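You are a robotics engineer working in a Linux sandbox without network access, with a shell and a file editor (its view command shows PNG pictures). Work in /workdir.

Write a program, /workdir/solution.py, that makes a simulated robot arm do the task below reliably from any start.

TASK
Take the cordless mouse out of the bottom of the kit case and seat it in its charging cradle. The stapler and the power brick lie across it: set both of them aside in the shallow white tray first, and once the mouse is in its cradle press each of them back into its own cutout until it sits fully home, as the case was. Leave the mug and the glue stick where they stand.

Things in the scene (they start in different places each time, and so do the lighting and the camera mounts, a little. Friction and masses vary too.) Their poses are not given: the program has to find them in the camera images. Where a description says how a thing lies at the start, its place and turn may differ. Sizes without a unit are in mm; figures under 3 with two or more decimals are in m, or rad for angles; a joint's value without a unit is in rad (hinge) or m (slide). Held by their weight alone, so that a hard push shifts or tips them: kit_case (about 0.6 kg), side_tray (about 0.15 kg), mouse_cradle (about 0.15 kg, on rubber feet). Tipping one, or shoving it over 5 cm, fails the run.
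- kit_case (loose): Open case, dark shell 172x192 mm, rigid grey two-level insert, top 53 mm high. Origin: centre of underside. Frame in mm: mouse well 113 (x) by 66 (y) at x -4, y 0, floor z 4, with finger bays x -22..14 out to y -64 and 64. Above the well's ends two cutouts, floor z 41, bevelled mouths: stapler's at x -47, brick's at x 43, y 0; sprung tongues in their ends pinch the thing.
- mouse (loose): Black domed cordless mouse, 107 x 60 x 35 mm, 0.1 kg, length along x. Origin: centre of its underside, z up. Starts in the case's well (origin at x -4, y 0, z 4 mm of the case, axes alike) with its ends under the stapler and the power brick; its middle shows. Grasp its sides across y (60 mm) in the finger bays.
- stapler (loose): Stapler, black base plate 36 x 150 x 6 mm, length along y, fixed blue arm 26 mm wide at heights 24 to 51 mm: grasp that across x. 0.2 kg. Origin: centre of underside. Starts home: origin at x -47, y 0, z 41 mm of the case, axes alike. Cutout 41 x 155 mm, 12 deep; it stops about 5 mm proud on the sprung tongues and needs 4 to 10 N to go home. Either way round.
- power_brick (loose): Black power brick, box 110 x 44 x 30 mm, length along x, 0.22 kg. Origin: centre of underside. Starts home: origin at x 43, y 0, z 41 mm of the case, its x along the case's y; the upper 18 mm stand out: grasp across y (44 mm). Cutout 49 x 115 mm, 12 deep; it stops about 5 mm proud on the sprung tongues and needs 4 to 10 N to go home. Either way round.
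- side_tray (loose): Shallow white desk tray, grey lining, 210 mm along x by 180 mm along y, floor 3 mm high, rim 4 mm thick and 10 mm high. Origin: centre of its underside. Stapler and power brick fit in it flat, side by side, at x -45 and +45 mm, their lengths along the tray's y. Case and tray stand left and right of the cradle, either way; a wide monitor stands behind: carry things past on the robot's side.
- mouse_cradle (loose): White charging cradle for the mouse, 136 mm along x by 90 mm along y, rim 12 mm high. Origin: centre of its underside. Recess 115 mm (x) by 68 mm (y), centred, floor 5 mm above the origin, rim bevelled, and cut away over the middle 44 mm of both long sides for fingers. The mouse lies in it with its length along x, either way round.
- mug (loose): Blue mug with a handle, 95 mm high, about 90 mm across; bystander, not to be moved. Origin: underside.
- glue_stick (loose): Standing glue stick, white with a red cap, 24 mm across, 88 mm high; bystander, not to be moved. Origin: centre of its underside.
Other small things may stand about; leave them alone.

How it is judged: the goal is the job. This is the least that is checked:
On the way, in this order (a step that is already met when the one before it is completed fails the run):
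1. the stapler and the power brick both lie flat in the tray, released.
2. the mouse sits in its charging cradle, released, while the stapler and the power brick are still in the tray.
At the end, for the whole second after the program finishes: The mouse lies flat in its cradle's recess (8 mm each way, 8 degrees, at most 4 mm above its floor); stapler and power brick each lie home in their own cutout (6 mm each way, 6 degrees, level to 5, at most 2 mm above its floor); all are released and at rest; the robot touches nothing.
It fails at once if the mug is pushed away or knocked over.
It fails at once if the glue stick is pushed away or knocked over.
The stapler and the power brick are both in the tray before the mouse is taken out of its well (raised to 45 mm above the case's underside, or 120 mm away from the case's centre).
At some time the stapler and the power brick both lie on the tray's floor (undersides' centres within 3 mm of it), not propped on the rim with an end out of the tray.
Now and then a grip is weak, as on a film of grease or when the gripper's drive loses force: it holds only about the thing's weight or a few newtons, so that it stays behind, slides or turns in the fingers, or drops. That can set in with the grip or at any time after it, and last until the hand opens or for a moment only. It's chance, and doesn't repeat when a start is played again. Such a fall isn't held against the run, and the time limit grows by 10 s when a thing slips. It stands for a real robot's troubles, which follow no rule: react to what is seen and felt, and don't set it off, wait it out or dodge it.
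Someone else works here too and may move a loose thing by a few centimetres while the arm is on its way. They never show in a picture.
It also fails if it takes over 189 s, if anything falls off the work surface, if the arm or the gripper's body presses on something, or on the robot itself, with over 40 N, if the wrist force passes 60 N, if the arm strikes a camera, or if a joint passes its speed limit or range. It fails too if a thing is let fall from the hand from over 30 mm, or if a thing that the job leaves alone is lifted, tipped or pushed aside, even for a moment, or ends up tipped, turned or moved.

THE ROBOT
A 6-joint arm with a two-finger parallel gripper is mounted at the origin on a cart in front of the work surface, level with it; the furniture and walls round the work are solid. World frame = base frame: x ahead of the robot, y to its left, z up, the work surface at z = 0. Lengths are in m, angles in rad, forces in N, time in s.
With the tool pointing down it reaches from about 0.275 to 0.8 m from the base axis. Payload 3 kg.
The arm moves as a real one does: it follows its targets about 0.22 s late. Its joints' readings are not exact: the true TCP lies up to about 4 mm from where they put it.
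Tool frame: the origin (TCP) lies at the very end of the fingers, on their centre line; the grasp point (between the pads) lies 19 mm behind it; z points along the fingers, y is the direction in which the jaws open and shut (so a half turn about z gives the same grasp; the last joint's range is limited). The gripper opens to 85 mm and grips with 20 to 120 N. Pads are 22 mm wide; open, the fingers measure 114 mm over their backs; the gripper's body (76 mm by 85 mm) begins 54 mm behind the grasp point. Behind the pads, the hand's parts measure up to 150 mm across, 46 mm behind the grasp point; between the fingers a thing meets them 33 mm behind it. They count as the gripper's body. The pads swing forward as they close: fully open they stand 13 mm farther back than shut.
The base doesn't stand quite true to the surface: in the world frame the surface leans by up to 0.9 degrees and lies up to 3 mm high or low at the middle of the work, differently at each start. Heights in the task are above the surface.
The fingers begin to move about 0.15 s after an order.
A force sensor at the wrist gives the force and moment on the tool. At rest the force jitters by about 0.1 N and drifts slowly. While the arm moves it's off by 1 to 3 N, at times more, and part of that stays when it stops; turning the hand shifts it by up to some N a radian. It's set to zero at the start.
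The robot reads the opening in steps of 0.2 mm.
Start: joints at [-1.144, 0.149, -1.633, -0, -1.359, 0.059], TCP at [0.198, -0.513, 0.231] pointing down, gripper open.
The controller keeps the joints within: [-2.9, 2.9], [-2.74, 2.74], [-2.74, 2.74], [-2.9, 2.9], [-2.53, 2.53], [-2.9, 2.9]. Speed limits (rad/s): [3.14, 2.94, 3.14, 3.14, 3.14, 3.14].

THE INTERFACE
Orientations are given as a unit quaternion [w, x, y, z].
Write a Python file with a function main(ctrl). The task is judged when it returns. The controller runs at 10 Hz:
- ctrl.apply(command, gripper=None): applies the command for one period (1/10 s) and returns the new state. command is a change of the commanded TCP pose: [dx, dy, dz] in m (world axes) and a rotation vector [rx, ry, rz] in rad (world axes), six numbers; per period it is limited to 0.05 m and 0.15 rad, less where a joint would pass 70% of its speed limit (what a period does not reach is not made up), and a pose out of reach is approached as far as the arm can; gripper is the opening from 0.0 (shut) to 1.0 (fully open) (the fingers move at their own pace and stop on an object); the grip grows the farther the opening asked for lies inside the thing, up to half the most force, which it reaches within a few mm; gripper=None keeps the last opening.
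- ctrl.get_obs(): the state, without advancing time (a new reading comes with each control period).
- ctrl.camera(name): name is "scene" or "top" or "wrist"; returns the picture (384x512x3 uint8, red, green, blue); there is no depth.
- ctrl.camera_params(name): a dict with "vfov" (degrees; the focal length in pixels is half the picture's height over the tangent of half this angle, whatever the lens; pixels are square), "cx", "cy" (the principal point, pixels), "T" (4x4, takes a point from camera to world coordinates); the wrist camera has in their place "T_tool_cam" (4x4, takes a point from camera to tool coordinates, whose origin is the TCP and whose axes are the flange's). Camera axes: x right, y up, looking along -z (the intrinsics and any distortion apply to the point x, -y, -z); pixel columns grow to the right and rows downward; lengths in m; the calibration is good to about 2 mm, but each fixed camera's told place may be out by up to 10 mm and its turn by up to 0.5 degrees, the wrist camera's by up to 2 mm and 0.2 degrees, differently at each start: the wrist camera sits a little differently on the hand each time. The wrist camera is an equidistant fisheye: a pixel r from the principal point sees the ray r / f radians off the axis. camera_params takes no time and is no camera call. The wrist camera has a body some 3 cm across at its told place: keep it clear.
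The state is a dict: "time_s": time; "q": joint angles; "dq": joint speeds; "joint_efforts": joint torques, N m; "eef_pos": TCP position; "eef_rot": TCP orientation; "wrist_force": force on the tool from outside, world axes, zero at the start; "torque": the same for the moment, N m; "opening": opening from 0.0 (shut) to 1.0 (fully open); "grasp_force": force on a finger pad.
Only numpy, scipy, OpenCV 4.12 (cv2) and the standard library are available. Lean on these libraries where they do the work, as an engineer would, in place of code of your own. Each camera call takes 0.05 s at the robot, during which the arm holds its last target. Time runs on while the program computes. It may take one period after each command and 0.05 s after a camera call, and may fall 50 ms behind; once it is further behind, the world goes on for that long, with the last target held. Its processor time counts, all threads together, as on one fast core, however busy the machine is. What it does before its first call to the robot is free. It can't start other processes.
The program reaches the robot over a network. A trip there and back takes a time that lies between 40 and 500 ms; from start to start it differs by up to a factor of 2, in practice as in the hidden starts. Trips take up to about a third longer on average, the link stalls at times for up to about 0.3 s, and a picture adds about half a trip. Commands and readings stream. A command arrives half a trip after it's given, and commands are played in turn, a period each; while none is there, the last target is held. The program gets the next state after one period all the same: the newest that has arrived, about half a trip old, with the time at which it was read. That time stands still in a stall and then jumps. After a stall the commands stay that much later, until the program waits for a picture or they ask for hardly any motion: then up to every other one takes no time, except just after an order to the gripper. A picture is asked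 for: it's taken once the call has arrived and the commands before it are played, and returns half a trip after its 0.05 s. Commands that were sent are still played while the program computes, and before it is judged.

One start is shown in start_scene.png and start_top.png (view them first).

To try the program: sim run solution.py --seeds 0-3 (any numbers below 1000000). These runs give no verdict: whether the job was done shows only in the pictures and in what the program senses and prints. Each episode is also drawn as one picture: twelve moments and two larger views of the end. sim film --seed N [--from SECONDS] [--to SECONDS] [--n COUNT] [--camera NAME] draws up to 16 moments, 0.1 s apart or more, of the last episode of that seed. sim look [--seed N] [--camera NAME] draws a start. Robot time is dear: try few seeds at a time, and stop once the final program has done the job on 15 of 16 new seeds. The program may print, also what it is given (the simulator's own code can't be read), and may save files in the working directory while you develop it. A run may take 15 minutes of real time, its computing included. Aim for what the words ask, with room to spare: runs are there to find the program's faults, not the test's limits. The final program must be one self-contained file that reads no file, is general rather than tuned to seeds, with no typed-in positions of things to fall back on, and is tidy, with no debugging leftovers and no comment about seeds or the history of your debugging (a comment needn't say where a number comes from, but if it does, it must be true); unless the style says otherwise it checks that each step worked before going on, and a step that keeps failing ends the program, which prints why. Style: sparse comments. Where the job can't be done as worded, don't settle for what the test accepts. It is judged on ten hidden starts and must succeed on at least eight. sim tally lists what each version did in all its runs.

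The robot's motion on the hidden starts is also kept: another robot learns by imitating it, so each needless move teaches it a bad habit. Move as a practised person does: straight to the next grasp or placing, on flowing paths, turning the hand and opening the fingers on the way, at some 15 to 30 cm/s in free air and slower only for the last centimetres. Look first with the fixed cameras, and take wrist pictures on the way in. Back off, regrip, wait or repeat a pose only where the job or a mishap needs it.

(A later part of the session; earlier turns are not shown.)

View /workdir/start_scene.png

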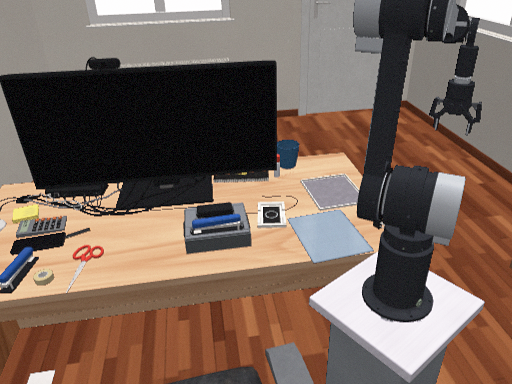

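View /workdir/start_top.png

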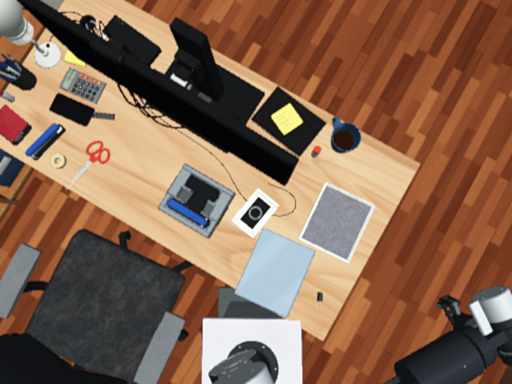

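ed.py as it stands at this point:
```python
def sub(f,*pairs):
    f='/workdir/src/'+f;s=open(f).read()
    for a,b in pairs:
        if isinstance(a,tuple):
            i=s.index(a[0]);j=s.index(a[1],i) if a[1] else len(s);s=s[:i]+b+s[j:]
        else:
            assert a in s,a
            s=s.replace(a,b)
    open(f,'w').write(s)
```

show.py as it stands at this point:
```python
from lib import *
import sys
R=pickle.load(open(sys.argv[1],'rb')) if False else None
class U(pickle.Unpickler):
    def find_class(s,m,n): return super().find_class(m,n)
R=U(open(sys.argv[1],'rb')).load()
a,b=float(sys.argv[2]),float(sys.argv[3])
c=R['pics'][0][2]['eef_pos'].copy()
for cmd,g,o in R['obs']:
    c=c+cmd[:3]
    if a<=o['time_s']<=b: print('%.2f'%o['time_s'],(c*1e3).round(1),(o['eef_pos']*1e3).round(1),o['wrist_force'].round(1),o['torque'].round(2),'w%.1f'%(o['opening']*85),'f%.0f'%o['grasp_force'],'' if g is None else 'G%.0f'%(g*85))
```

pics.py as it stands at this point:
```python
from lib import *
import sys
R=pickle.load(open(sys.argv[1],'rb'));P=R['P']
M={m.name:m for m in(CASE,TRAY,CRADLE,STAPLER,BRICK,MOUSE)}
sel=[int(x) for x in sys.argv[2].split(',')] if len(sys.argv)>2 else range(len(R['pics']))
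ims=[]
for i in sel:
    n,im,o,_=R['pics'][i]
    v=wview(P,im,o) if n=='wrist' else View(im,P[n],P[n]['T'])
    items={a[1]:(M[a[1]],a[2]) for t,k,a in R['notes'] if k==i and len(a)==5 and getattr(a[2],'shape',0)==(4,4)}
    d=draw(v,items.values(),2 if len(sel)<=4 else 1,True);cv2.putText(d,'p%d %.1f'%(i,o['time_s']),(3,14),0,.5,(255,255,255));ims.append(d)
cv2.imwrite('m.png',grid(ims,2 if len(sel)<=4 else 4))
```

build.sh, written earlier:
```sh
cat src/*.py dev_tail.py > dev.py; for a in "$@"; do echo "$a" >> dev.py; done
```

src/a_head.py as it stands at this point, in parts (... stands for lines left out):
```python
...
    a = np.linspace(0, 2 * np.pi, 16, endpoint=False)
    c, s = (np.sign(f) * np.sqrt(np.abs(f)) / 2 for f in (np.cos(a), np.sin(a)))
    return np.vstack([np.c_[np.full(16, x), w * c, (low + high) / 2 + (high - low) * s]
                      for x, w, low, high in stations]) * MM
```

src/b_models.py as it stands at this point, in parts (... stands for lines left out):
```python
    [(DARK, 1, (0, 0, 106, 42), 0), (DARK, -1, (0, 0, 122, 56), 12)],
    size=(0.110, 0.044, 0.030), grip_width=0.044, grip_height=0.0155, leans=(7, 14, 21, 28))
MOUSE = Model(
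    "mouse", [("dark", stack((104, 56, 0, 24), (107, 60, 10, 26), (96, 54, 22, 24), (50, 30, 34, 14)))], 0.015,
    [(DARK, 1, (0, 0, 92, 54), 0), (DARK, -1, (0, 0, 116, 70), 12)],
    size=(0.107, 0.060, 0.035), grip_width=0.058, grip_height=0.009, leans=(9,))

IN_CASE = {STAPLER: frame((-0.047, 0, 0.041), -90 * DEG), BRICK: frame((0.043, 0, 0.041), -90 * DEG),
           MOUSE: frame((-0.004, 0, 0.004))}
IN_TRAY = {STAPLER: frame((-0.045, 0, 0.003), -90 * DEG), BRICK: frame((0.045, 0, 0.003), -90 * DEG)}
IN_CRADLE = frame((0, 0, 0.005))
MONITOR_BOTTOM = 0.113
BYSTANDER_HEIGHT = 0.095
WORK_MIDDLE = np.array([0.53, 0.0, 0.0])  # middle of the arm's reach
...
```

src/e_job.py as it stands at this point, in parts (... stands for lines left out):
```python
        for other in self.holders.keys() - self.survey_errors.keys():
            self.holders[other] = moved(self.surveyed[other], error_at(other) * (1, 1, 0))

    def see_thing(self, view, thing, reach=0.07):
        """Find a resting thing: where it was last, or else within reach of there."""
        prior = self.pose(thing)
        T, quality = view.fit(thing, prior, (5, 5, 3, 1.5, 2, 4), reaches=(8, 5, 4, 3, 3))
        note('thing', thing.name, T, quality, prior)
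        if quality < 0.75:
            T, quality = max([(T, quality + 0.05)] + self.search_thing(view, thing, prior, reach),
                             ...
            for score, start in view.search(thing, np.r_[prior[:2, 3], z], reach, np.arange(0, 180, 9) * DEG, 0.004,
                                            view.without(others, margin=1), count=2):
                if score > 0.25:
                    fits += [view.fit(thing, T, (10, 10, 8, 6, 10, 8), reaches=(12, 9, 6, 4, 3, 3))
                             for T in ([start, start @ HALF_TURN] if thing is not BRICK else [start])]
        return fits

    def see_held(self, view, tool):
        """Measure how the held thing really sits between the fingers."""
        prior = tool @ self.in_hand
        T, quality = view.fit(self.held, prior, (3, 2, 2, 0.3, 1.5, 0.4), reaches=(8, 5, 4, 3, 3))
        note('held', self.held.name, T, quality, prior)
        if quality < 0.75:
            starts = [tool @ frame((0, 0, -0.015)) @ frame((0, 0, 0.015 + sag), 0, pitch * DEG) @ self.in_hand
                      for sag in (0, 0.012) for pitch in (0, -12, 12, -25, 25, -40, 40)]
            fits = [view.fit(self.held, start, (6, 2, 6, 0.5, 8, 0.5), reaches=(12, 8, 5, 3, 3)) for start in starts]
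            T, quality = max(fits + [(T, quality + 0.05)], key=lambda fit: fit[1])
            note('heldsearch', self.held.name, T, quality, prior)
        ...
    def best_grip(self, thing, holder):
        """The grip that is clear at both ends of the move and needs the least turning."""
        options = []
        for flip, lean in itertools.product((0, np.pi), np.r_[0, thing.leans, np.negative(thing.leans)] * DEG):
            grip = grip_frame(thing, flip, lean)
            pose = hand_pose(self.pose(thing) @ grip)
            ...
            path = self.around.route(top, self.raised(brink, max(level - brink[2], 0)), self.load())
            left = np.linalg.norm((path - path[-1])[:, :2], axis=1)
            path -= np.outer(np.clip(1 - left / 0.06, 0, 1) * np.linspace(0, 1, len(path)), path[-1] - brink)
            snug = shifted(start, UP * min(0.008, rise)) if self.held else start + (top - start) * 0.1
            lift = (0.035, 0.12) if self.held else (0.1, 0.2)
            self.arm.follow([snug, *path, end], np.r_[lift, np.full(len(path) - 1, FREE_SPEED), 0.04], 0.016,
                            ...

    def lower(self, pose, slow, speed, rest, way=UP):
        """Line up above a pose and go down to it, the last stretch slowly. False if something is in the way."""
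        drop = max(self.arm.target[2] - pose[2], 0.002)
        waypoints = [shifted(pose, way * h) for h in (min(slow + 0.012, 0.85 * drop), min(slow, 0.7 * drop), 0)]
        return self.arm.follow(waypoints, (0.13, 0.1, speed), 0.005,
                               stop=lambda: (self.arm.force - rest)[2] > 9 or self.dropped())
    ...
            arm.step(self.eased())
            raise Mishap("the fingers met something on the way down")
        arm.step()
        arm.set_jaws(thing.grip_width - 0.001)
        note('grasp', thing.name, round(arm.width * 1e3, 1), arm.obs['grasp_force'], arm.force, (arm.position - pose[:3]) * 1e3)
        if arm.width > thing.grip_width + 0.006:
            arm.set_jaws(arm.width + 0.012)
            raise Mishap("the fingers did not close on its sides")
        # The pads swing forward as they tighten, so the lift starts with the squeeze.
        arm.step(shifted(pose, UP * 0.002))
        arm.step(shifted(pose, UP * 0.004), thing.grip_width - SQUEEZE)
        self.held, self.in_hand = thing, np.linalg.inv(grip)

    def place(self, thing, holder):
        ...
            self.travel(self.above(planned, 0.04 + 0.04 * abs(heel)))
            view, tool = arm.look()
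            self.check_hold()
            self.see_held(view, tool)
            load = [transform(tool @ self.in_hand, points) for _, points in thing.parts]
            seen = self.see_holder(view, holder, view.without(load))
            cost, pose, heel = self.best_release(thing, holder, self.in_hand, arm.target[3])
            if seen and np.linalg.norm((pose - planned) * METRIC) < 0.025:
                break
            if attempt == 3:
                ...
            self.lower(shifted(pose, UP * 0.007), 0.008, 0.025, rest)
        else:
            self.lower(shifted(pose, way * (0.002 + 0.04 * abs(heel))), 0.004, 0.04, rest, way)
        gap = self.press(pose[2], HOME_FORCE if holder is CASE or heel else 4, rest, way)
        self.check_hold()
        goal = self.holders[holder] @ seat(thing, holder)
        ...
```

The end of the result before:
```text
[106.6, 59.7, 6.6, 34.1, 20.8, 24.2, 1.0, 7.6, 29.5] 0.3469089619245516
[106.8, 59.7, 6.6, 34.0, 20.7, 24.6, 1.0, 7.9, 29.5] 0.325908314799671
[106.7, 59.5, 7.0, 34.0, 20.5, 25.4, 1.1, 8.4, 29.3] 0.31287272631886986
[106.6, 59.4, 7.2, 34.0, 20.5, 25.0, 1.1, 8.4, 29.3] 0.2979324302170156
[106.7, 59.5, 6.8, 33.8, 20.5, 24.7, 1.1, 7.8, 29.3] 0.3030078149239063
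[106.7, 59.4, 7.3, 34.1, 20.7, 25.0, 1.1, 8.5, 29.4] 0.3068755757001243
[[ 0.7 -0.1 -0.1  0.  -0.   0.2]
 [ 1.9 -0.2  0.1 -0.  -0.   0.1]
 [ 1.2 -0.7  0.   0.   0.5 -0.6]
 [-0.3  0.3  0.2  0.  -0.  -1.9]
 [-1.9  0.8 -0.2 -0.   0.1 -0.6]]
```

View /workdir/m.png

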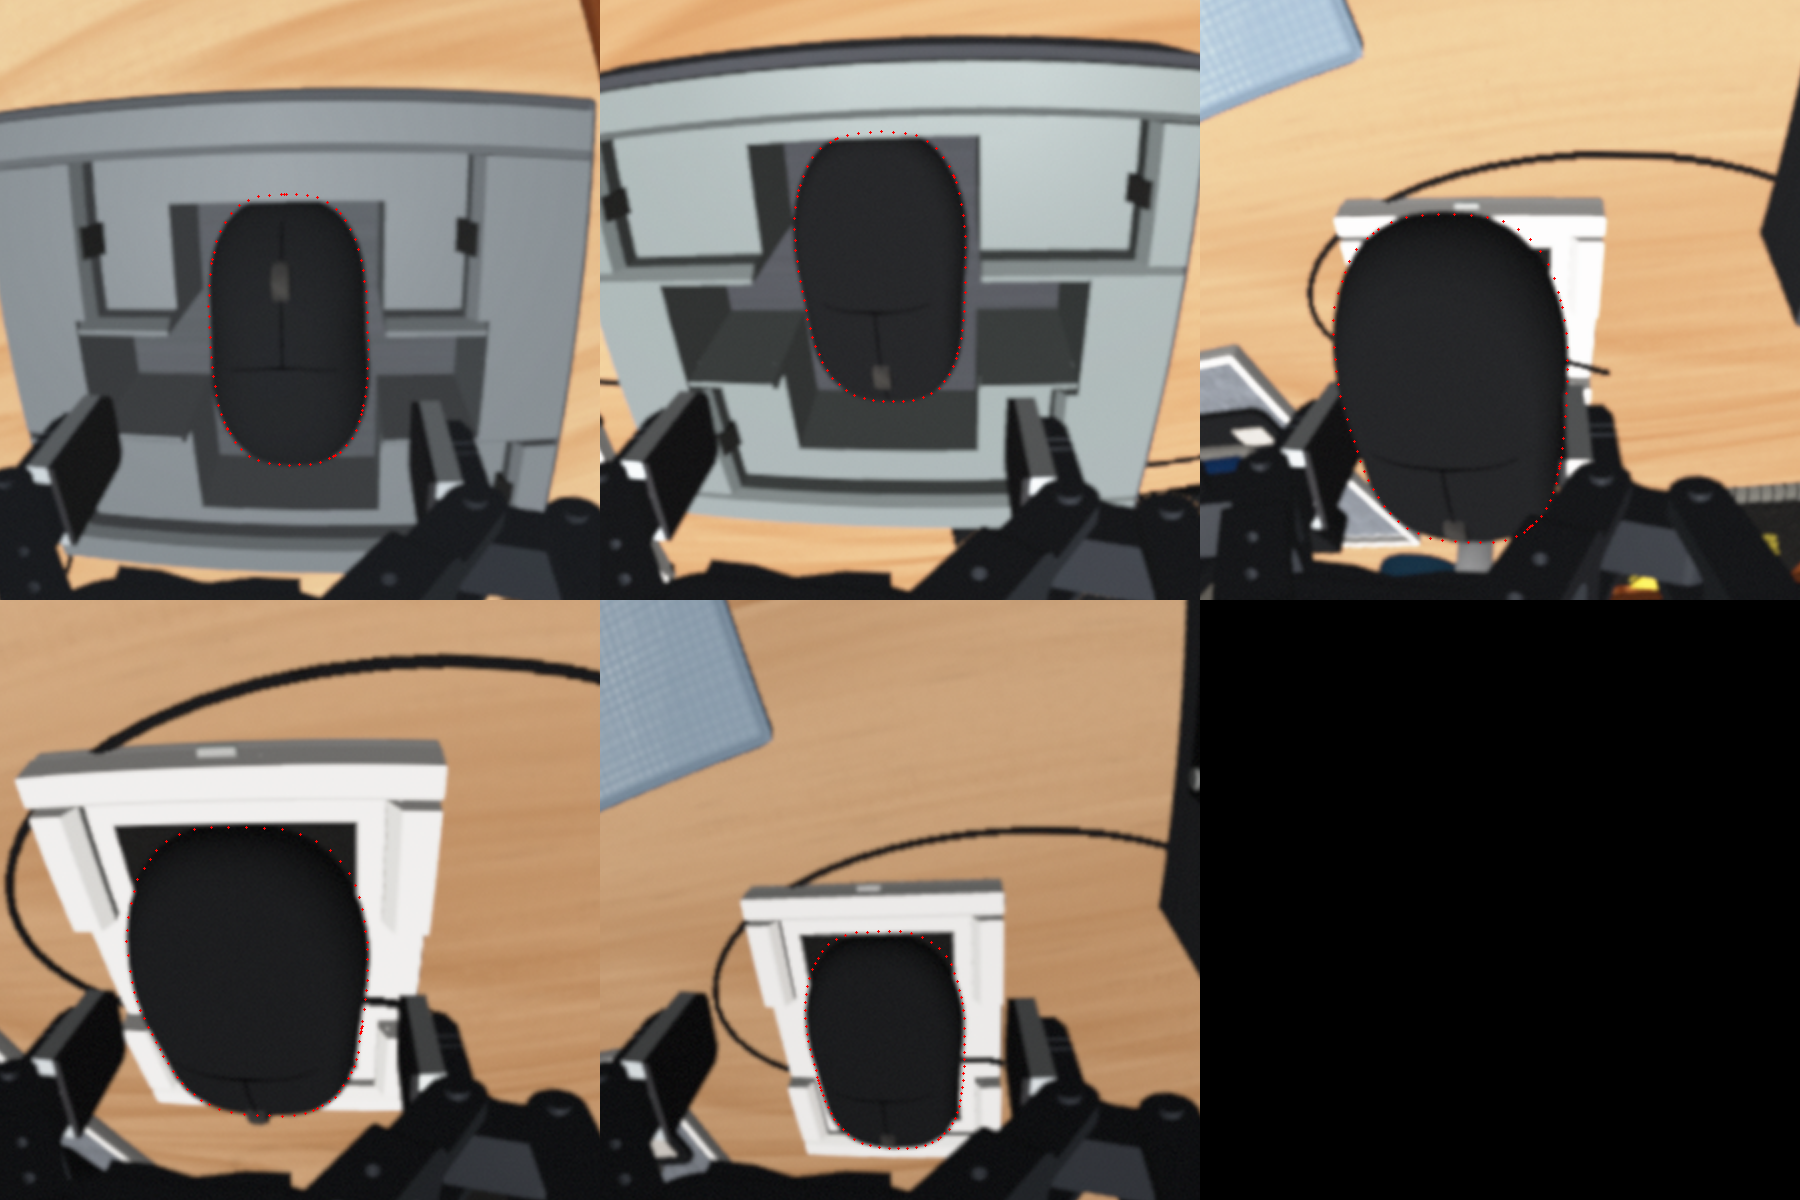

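```bash
cd /workdir; python3 - <<'E'
from ed import sub
sub('a_head.py',('''                      for x, w, low, high in stations]) * MM
''','''                      for x, w, low, high in stations]) * MM


def dome(length, width, belt, height):
    """A mouse's shell, widest at the belt and lower and narrower toward +x, from mm."""
    a = np.linspace(0, 2 * np.pi, 40, endpoint=False)
    x, y = (np.sign(f) * np.abs(f) ** 0.69 for f in (np.cos(a), np.sin(a)))
    rings = [(0.98, 0.0, 0.0)] + [(np.cos(e) ** 0.83, belt, np.sin(e)) for e in np.arange(0, 80, 15) * DEG]
    return np.vstack([np.c_[length / 2 * k * x, width / 2 * k * y * (1 - 0.037 * k * x),
                            z + (height - belt) * rise * (1 - 0.27 * k * x)] for k, z, rise in rings]) * MM
'''))
sub('b_models.py',("stack((104, 56, 0, 24), (107, 60, 10, 26), (96, 54, 22, 24), (50, 30, 34, 14))","dome(106.7, 59.5, 7, 34)"),("leans=(9,))","leans=(9, 18, 27, 36))"),
("MONITOR_BOTTOM =","CRADLE_PAD = CRADLE.parts[1][1]\nBAY_LEAN = 9  # degrees of lean that the finger bays leave room for\nMONITOR_BOTTOM ="))
sub('e_job.py',
("        for flip, lean in itertools.product((0, np.pi), np.r_[0, thing.leans, np.negative(thing.leans)] * DEG):",
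"        leans = [BAY_LEAN] if thing is MOUSE and self.rests[thing][0] is CASE else thing.leans\n        for flip, lean in itertools.product((0, np.pi), np.r_[0, leans, np.negative(leans)] * DEG):"),
("        T, quality = view.fit(thing, prior, (5, 5, 3, 1.5, 2, 4), reaches=(8, 5, 4, 3, 3))\n        note('thing'","        T, quality = view.fit(thing, prior, (5, 5, 3, 1.5, 2, 4), self.off_pad(view), (8, 5, 4, 3, 3))\n        note('thing'"),
("view.fit(thing, T, (10, 10, 8, 6, 10, 8), reaches=(12, 9, 6, 4, 3, 3))","view.fit(thing, T, (10, 10, 8, 6, 10, 8), self.off_pad(view), (12, 9, 6, 4, 3, 3))"),
("        prior = tool @ self.in_hand\n","        prior, free = tool @ self.in_hand, self.off_pad(view)\n"),
("(3, 2, 2, 0.3, 1.5, 0.4), reaches=(8, 5, 4, 3, 3))","(3, 2, 2, 0.3, 1.5, 1.5 if self.held is MOUSE else 0.4), free, (8, 5, 4, 3, 3))"),
("(6, 2, 6, 0.5, 8, 0.5), reaches=(12, 8, 5, 3, 3))","(6, 2, 6, 0.5, 8, 0.5), free, (12, 8, 5, 3, 3))"),
("    def see_thing(",'''    def off_pad(self, view):
        """The usable pixels less the cradle's black pad, against which black things have no outline."""
        pad = transform(self.holders[CRADLE], CRADLE_PAD)
        return view.without([pad], margin=2) if np.linalg.norm(pad[0] - view.eye) < 0.4 else view.free

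    def see_thing('''),
('''            self.see_held(view, tool)
            load = [transform(tool @ self.in_hand, points) for _, points in thing.parts]
            seen = self.see_holder(view, holder, view.without(load))
''','''            load = [transform(tool @ self.in_hand, points) for _, points in thing.parts]
            seen = self.see_holder(view, holder, view.without(load, margin=5))
            self.see_held(view, tool)
'''),
(("        # The pads swing","        self.held, self.in_hand = thing"),'''        # The pads swing forward as they tighten, so the squeeze comes as the lift begins.
        # The elbow lags the shoulder at lift-off, which a small lead outward makes up for.
        lead = 0.003 * np.r_[pose[:2], 0] / np.hypot(*pose[:2])
        arm.step(shifted(pose, lead + UP * 0.0045))
        arm.step(shifted(pose, lead + UP * 0.006))
        arm.step(shifted(pose, lead + UP * 0.008), thing.grip_width - SQUEEZE)
'''),
("snug = shifted(start, UP * min(0.008, rise)) if","snug = shifted(start, UP * min(0.005, rise)) if"),
("arm.set_jaws(thing.grip_width - 0.001)","arm.set_jaws(thing.grip_width - 0.0012)"),
("        drop = max(self.arm.target[2] - pose[2], 0.002)\n","        if self.around.margins([[pose]], None)[0].min() < -0.004:\n            raise Failure(\"the hand does not fit between the monitor and the place it has to go\")\n        drop = max(self.arm.target[2] - pose[2], 0.002)\n"),
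("        gap = self.press(pose[2], HOME_FORCE if holder is CASE or heel else 4, rest, way)","        gap = self.press(pose[2], HOME_FORCE if holder is CASE else 12 if heel else 4, rest, way)"),
)
E
sh build.sh VERBOSE=True; sim run dev.py --seeds 0
```

```text
seed 0: ran (54.92 s, 0.52 s of it while the program computed)
  peaks (forces smoothed over 0.04 s; joint_speed as a share of its limit): {'wrist_N': 45.3, 'joint_speed': 0.35}
  printed:
    0.0 grip stapler [  1.595   1.962  26.577  70.415  99.282   1.962   2.328   2.695   3.061   2.338   2.705   3.071   3.438   3.804   2.705  27.32   71.158 100.026]
    2.8 p1 holder kit case [501.9 -306.1 -1.3 | -46.1 0.1 0.2] q0.85 d [-4.8 -0.1 -1.3 | 1.5 0.1 0.2]
    2.8 p1 home stapler [469.0 -272.3 40.6 | -136.1 0.5 -0.4] q0.91 d [0.1 -0.3 0.8 | 0.1 0.3 -0.2]
    4.2 grasp stapler 24.7 0.0 [ 0.69  -0.384  0.128] [ 0.231 -0.494  1.196]
    7.6 p2 holder tray [562.8 219.5 3.5 | -24.2 -0.0 0.2] q1.00 d [-4.9 -4.9 3.5 | 0.7 -0.0 0.2]
    7.6 p2 held stapler [526.6 237.9 49.5 | -115.0 0.2 0.1] q0.94 d [0.1 -0.6 -1.5 | 0.1 0.3 0.2]
    7.6 release [ 0.522  0.238  0.027 -1.996  0.001] 0.0 0.01 w 22.4 f 59
    8.4 press 2.0 19.6 [-0.5 -0.8  0.9] 59.5
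    8.5 press 0.6 11.3 [-0.5  0.6 -0.1] 59.5
    8.6 press 0.0 6.3 [-0.2 -1.2 -0.2] 59.5
    8.7 press -0.6 3.8 [-0.2 -0.9  0.6] 59.5
    8.8 press -1.2 2.2 [-0.1 -0.4  0. ] 59.5
    8.9 press -1.8 1.2 [-0.3 -0.6  0.2] 59.5
    9.0 press -2.4 0.4 [-0.4 -0.8  1.7] 59.6
    9.1 press -3.0 0.1 [-1.7 -1.6 10.8] 60.4
    9.2 gap 0.1
    9.4 p3 holder tray [562.5 219.5 4.1 | -24.2 -0.0 0.2] q1.00 d [-0.3 -0.2 0.5 | 0.0 0.0 -0.1]
    9.4 p3 thing stapler [522.0 238.2 6.7 | -114.2 0.6 -0.3] q0.96 d [-0.5 0.4 -0.4 | -0.0 0.4 -0.3]
    9.4 seat stapler [-0.513  0.384 -0.399 -0.     0.545] True
    9.4 grip power brick [ 0.763  1.13   1.496  2.752 21.358  1.13   1.496  1.863  2.229  3.144  3.51   3.877  4.243  4.61   3.51   3.877  5.132 23.738]
    13.0 p4 holder kit case [502.0 -305.4 -3.0 | -46.3 -0.3 0.2] q0.89 d [-0.5 0.5 -1.7 | -0.1 -0.4 0.0]
    13.0 p4 home power brick [531.8 -337.0 40.7 | -136.3 0.1 -0.4] q0.82 d [0.2 0.7 2.6 | -0.0 -0.1 -0.7]
    14.4 grasp power brick 43.4 24.186822474002838 [-3.651  1.292 19.715] [ 0.232 -0.889  1.396]
    17.9 p5 holder tray [562.6 219.5 3.4 | -24.2 0.1 0.3] q1.00 d [0.2 0.1 -0.7 | -0.0 0.1 0.1]
    17.9 p5 held power brick [600.4 197.3 77.1 | -114.5 0.3 -0.1] q1.00 d [-0.5 -0.7 0.7 | -0.1 0.2 -0.0]
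    17.9 release [ 0.604  0.2    0.018 -1.993 -0.002] 0.0 0.0 w 42.5 f 63
    18.9 press 2.0 20.1 [ 1.1  0.6 -0.2] 62.6
    19.0 press 0.6 12.6 [ 0.4  0.2 -0.1] 62.6
    19.1 press 0.0 6.9 [ 0.4 -0.2  0. ] 62.6
    19.2 press -0.6 3.9 [0.1 0.5 0.1] 62.6
    19.3 press -1.2 2.3 [ 0.6 -0.1 -0.5] 62.6
    19.4 press -1.8 1.3 [0.6 0.3 0.1] 62.6
    19.5 press -2.4 0.8 [-2.  -0.7 11.2] 63.9
    19.6 gap 0.8
    19.9 p6 holder tray [562.4 219.5 3.9 | -24.2 0.1 0.3] q1.00 d [-0.3 -0.0 0.5 | 0.0 0.0 0.0]
    19.9 p6 thing power brick [603.7 201.4 7.6 | -114.1 0.3 -0.2] q1.00 d [-0.4 0.2 0.8 | 0.1 -0.1 -0.1]
    19.9 seat power brick [-0.393  0.165  0.795  0.149  0.103] True
    19.9 grip mouse [ 1.668  2.139  2.139  4.81  20.986  5.281]
    23.4 p7 holder kit case [501.5 -305.7 -2.2 | -46.2 0.5 0.1] q0.98 d [-0.1 -0.6 0.8 | 0.1 0.8 -0.1]
    23.4 p7 home mouse [498.8 -302.9 1.2 | -46.0 0.1 0.1] q0.90 d [0.1 -0.0 -0.6 | 0.3 -0.4 0.0]
    25.3 grasp mouse 57.0 12.137168495391961 [-2.425  0.643 13.281] [ 0.131 -0.303  1.397]
    28.4 p8 holder cradle [457.9 65.5 3.8 | -17.4 -0.1 0.0] q0.95 d [0.3 -1.8 3.8 | 1.2 -0.1 0.0]
    28.4 p8 held mouse [457.0 64.8 49.8 | -19.0 0.0 0.1] q0.55 d [-0.2 -0.4 -0.2 | -0.2 0.0 -0.0]
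    28.4 p8 heldsearch mouse [456.8 65.3 47.5 | -18.9 -1.7 0.1] q0.72 d [-0.5 0.0 -2.4 | -0.1 -1.7 0.0]
    28.4 release [ 0.458  0.065  0.015 -0.303 -0.028] 0.0 0.02 w 54.5 f 63
    29.5 press 2.0 16.8 [-0.1  1.5  0. ] 62.9
    29.6 press 0.6 10.4 [-0.1  1.4 -0.6] 62.9
    29.7 press -0.0 6.3 [ 0.6  0.6 -0.3] 62.9
    29.8 press -0.6 4.0 [0.3 1.2 0.5] 62.9
    29.9 press -1.2 2.6 [0.5 0.8 0.1] 62.9
    30.0 press -1.8 1.8 [0.3 0.7 0.2] 62.9
    30.1 press -2.4 1.1 [0.2 0.3 0.6] 62.9
    30.1 press -3.0 0.8 [0.2 0.5 0.8] 62.9
    30.1 press -3.6 0.8 [0.2 0.5 0.8] 62.9
    30.4 press -4.2 -0.7 [0.7 0.5 0.5] 62.9
    30.5 press -4.8 -1.1 [0.6 0.6 0.5] 62.9
    30.6 press -5.4 -1.6 [0.6 0.4 0.6] 62.9
    30.7 press -6.0 -2.5 [0.6 0.9 2.5] 63.0
    30.8 press -6.6 -2.9 [-0.9  1.5 15.4] 64.7
    30.9 gap -2.9
    31.2 p9 holder cradle [457.3 65.4 4.3 | -17.3 0.1 0.0] q0.89 d [-0.5 -0.3 0.5 | 0.1 0.1 0.0]
    31.2 p9 thing mouse [457.7 65.2 7.5 | -16.0 0.5 -0.2] q0.90 d [0.4 -0.1 -1.8 | 1.2 0.4 -0.2]
    31.2 seat mouse [ 0.399 -0.061 -1.829  1.249  0.49 ] True
    31.2 grip power brick [2.075 2.442 2.808 5.543 5.909 2.442 2.808 3.175 3.541 1.84  2.207 2.573 2.94  3.306 2.207 2.573 5.404 6.448]
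    33.9 p10 holder tray [562.6 218.6 3.6 | -24.2 0.3 0.2] q0.99 d [0.6 -0.7 -0.3 | 0.1 0.2 -0.1]
    33.9 p10 thing power brick [603.7 200.2 6.5 | -114.0 0.2 -0.7] q0.99 d [0.4 -0.2 -0.6 | -0.0 0.0 -0.4]
    35.5 grasp power brick 43.4 12.24758729338646 [-3.826  0.52  13.536] [0.084 0.493 1.283]
    39.2 p11 holder kit case [501.7 -306.4 -1.1 | -46.3 0.0 0.1] q0.85 d [0.7 -0.3 1.2 | -0.1 -0.5 -0.0]
    39.2 p11 held power brick [529.2 -334.7 85.2 | -136.1 0.2 0.1] q1.00 d [-0.1 0.5 -0.6 | -0.0 0.1 -0.0]
    39.2 release [ 0.531 -0.337  0.053  0.763 -0.   ] 0.0 0.0 w 42.3 f 63
    40.1 press 7.0 16.5 [ 0.2  0.2 -0.8] 62.6
    40.3 press 5.6 12.7 [ 0.3  0.5 -0.1] 62.6
    40.4 press 4.2 10.4 [ 0.9  0.3 -0.4] 62.6
    40.5 press 2.8 8.3 [ 0.8  0.7 -0.4] 62.6
    40.6 press 1.4 6.7 [1.3 0.8 0.9] 62.7
    40.6 press 0.0 5.7 [0.8 1.6 6.1] 63.2
    40.8 press -0.6 4.8 [-0.   1.4  9.1] 63.6
    40.9 press -1.2 3.2 [1.  0.9 4.6] 63.2
    41.0 press -1.8 1.5 [1.9 0.2 4.1] 63.2
    41.1 press -2.4 1.1 [ 0.3  0.  17.3] 64.6
    41.1 gap 1.1
    41.5 p12 holder kit case [501.6 -306.2 -0.3 | -46.3 0.0 0.1] q0.82 d [-0.3 0.1 0.8 | -0.0 -0.0 0.0]
    41.5 p12 thing power brick [532.1 -337.9 41.2 | -136.4 0.1 0.0] q0.92 d [-0.2 1.0 0.5 | -0.1 0.0 0.0]
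    41.5 seat power brick [-0.247  0.984  0.511 -0.104  0.039] True
    41.5 grip stapler [3.142 3.509 6.243 6.609 6.976 3.509 3.876 4.242 4.609 0.774 1.14  1.507 1.873 2.24  1.14  4.648 5.015 5.381]
    44.8 p13 holder tray [563.5 219.1 3.1 | -24.2 0.3 0.1] q0.97 d [0.6 0.8 -0.5 | -0.1 0.0 -0.1]
    44.8 p13 thing stapler [522.9 237.2 4.8 | -114.4 -0.0 -0.1] q0.99 d [0.6 0.1 -1.1 | -0.2 -0.5 0.5]
    46.3 grasp stapler 24.0 0.23568698612507433 [-1.531 -0.928  0.144] [ 0.27  -0.051  1.115]
    50.0 p14 holder kit case [501.7 -307.6 -2.8 | -46.4 -0.1 -0.3] q0.83 d [1.1 -0.9 -2.5 | -0.1 -0.1 -0.4]
    50.0 p14 held stapler [466.5 -270.6 92.2 | -136.0 -0.3 -0.1] q0.87 d [0.4 0.6 0.6 | 0.0 -0.2 -0.1]
    50.0 release [ 0.469 -0.273  0.057  0.76  -0.001] 0.0 0.0 w 22.4 f 60
    51.1 press 7.0 17.1 [-0.2 -0.3  0.1] 59.8
    51.2 press 5.6 14.5 [0.5 0.2 0.5] 59.8
    51.3 press 4.2 11.8 [ 0.2 -0.1  0.5] 59.8
    51.4 press 2.8 9.7 [0.  0.  0.2] 59.8
    51.5 press 1.4 7.9 [0.8 0.7 1.4] 59.9
    51.6 press 0.0 6.6 [0.5 1.2 6.1] 60.5
    51.7 press -0.6 5.4 [0.9 1.8 7. ] 60.6
    51.8 press -1.2 4.1 [1.9 1.9 8.9] 60.6
    51.9 press -1.8 2.5 [ 0.6 -0.1  3.8] 60.3
    52.0 press -2.4 2.2 [-1.1  4.3 28.5] 63.2
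    52.1 gap 2.2
    52.4 p15 holder kit case [501.8 -307.2 -2.5 | -46.1 0.0 -0.0] q0.86 d [-0.2 0.3 0.3 | 0.4 0.1 0.2]
    52.4 p15 thing stapler [469.7 -274.2 41.3 | -136.4 -0.6 -0.3] q0.88 d [0.2 1.0 2.8 | -0.4 -0.6 -0.3]
    52.4 seat stapler [ 0.227  0.954  2.758 -0.357  0.669] True
    Done: the mouse is in its cradle, and the stapler and the power brick are home.
    d/run_d5f21539.pkl
seed 0 drawn, picture: /workdir/pics/film_7_0.png
1 run
```

View /workdir/pics/film_7_0.png

```bash
cd /workdir; f=d/run_d5f21539.pkl; python3 show.py $f 0 60 | awk '{print}' | python3 -c "
import sys,re
for l in sys.stdin:
    g=re.findall(r'\[([^\]]*)\]',l);F=[float(x) for x in g[2].split()]
    if abs(F[2])>14 or 4.2<float(l.split()[0])<5.4:print(l.rstrip())"; python3 pics.py $f 8,11,14,15
```

View /workdir/m.png

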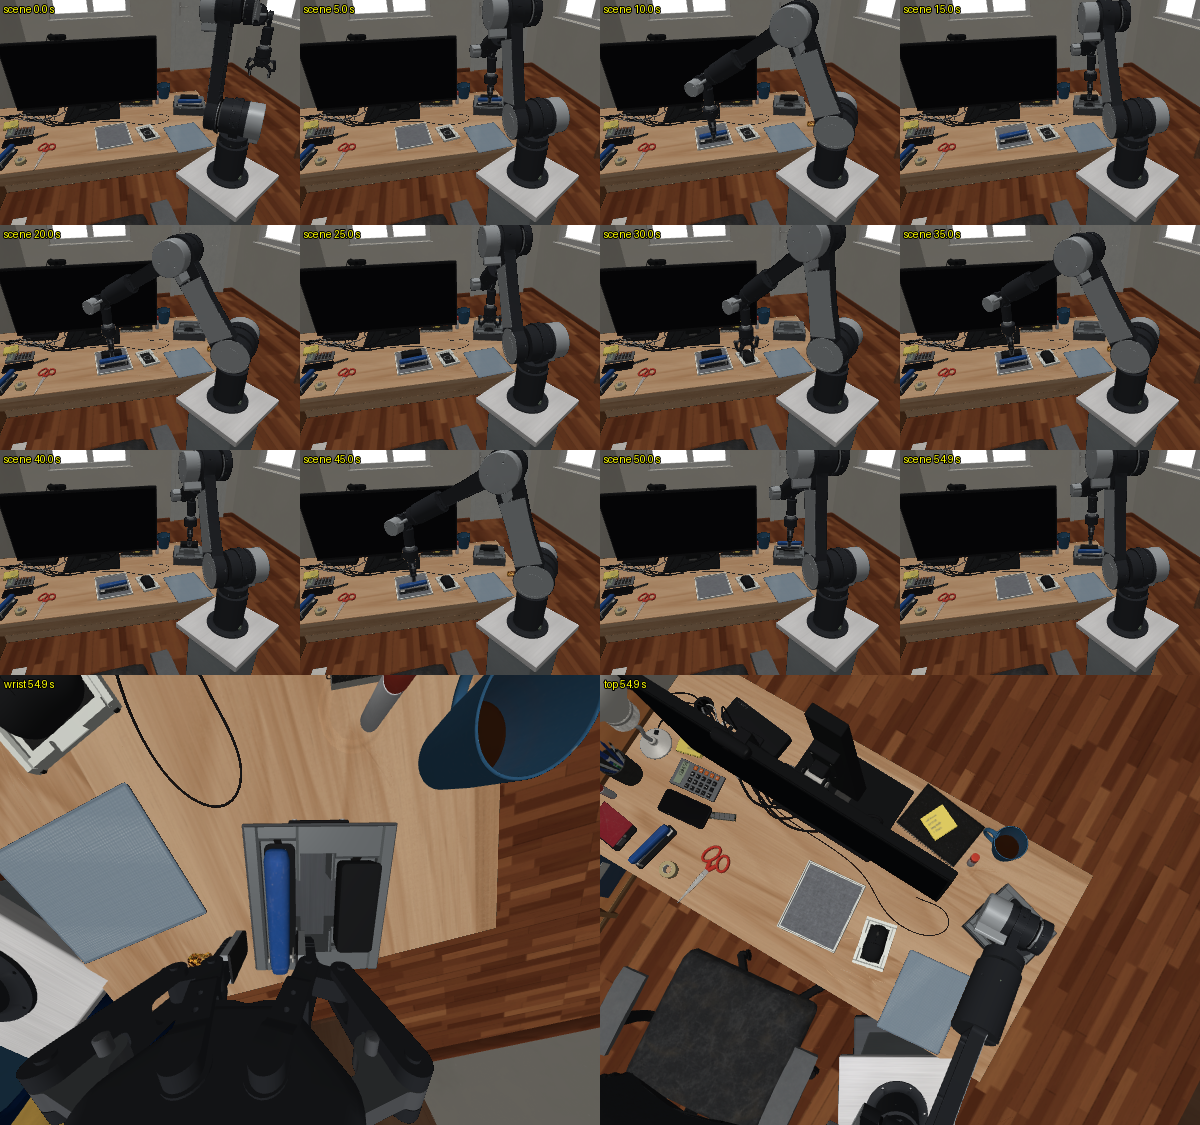

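```text
4.22 [ 469.3 -272.5   58.9] [ 469.6 -273.    60. ] [ 0.7 -0.4  0.1] [-0.   -0.01  0.  ] w24.7 f0
4.31 [ 471.9 -274.    63.4] [ 469.7 -272.9   60. ] [ 0.  -2.1  2.1] [-0.31  0.07 -0.01] w23.8 f2
4.42 [ 471.9 -274.    64.9] [ 469.8 -272.7   59.9] [ 0.1 -3.2  2.5] [-0.5   0.02 -0.02] w23.8 f2
4.52 [ 471.9 -274.    66.9] [ 469.8 -272.8   60. ] [ 0.  -3.2  2.4] [-0.51  0.01 -0.03] w23.8 f2 G17
4.61 [ 471.9 -274.    69.4] [ 469.7 -272.6   60.2] [ 0.5 -2.5 -2.2] [-0.39  0.02 -0.01] w23.8 f2
4.72 [ 471.9 -274.    73.2] [ 469.5 -271.9   61.7] [-0.  -1.  -6.5] [-0.15  0.13 -0.03] w22.4 f59
4.81 [ 471.9 -274.    82.1] [ 469.7 -272.    63.2] [-0.4 -0.8 -6.5] [-0.05  0.15 -0.01] w22.4 f59
4.92 [ 471.9 -274.    94. ] [ 470.  -272.2   65.4] [-0.4 -1.7 -3.9] [-0.34  0.29 -0.01] w22.4 f59
5.02 [ 471.8 -273.8  105.8] [ 470.8 -272.6   71.6] [ 1.  -1.  -3.3] [-0.01 -0.03  0.01] w22.4 f59
5.12 [ 471.  -270.6  114.4] [ 471.7 -273.    82. ] [-0.4 -0.5 -3.2] [-0.01 -0.03 -0.  ] w22.4 f59
5.22 [ 468.5 -260.6  119. ] [ 472.3 -273.3   93.8] [ 1.5 -1.4 -2.3] [-0.02 -0.02 -0.  ] w22.4 f59
5.32 [ 463.5 -239.6  119.1] [ 471.8 -273.   104.6] [ 1.2 -0.8 -3.2] [-0.03 -0.05 -0.  ] w22.4 f59
9.22 [522.3 237.8  27.2] [522.8 237.5  27.1] [-2.2 -2.7 14.6] [-0.14  0.67 -0.  ] w22.4 f61 G41
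9.32 [522.3 237.8  27.2] [522.8 237.5  27.1] [-3.  -2.7 19.3] [-0.13  0.89 -0.02] w22.4 f61
14.43 [ 531.3 -336.4   50.9] [ 531.6 -337.3   52.3] [-3.7  1.3 19.7] [0.42 0.82 0.01] w43.4 f24
14.53 [ 533.9 -338.    55.4] [ 531.6 -337.3   52.3] [-3.4  1.6 20. ] [0.47 0.79 0.02] w43.4 f24
14.62 [ 533.9 -338.    56.9] [ 531.6 -337.3   52.3] [-3.5  1.6 19.8] [0.49 0.8  0.02] w43.4 f24
14.73 [ 533.9 -338.    58.9] [ 531.6 -337.3   52.3] [-3.5  1.7 20. ] [0.47 0.8  0.02] w43.4 f24 G36
30.81 [458.4  65.3   8.4] [459.5  65.2  12.1] [-1.9  0.9 14.1] [ 0.37  0.11 -0.01] w54.5 f65
30.89 [458.4  65.3  12.1] [459.5  65.2  12. ] [-3.9  0.8 21.6] [ 0.4   0.52 -0.01] w54.5 f66 G74
31.00 [458.4  65.3  12.1] [459.5  65.2  11.9] [-4.3  1.1 31.3] [ 0.49  0.66 -0.01] w54.5 f67
31.10 [458.4  65.3  12.1] [459.5  65.2  11.9] [-6.4  1.  36.3] [ 0.47  1.11 -0.01] w54.5 f68
41.06 [ 531.  -337.3   50.9] [ 531.4 -338.    54.4] [-1.2 -0.9 15.4] [0.23 0.27 0.01] w42.3 f65
41.15 [ 531.  -337.3   54.4] [ 531.4 -337.9   54.4] [-1.3 -0.9 15.6] [ 0.22  0.28 -0.01] w42.3 f65 G60
41.25 [ 531.  -337.3   54.4] [ 531.4 -338.    54.4] [-3.6  0.5 16.7] [0.52 0.74 0.  ] w42.3 f65
52.02 [ 469.2 -272.5   54.3] [ 469.7 -273.4   58.8] [-2.1  3.7 25.9] [ 0.87  0.28 -0.  ] w22.4 f63
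52.12 [ 469.2 -272.5   58.8] [ 469.7 -273.4   58.8] [-2.   3.8 25.9] [ 0.89  0.28 -0.01] w22.4 f63 G41
52.22 [ 469.2 -272.5   58.8] [ 469.7 -273.4   58.8] [-5.4  6.1 35.6] [1.31 0.89 0.01] w22.4 f64
52.33 [ 469.2 -272.5   58.8] [ 469.7 -273.5   58.8] [-6.3  7.  44.4] [1.48 1.03 0.01] w22.4 f66
```

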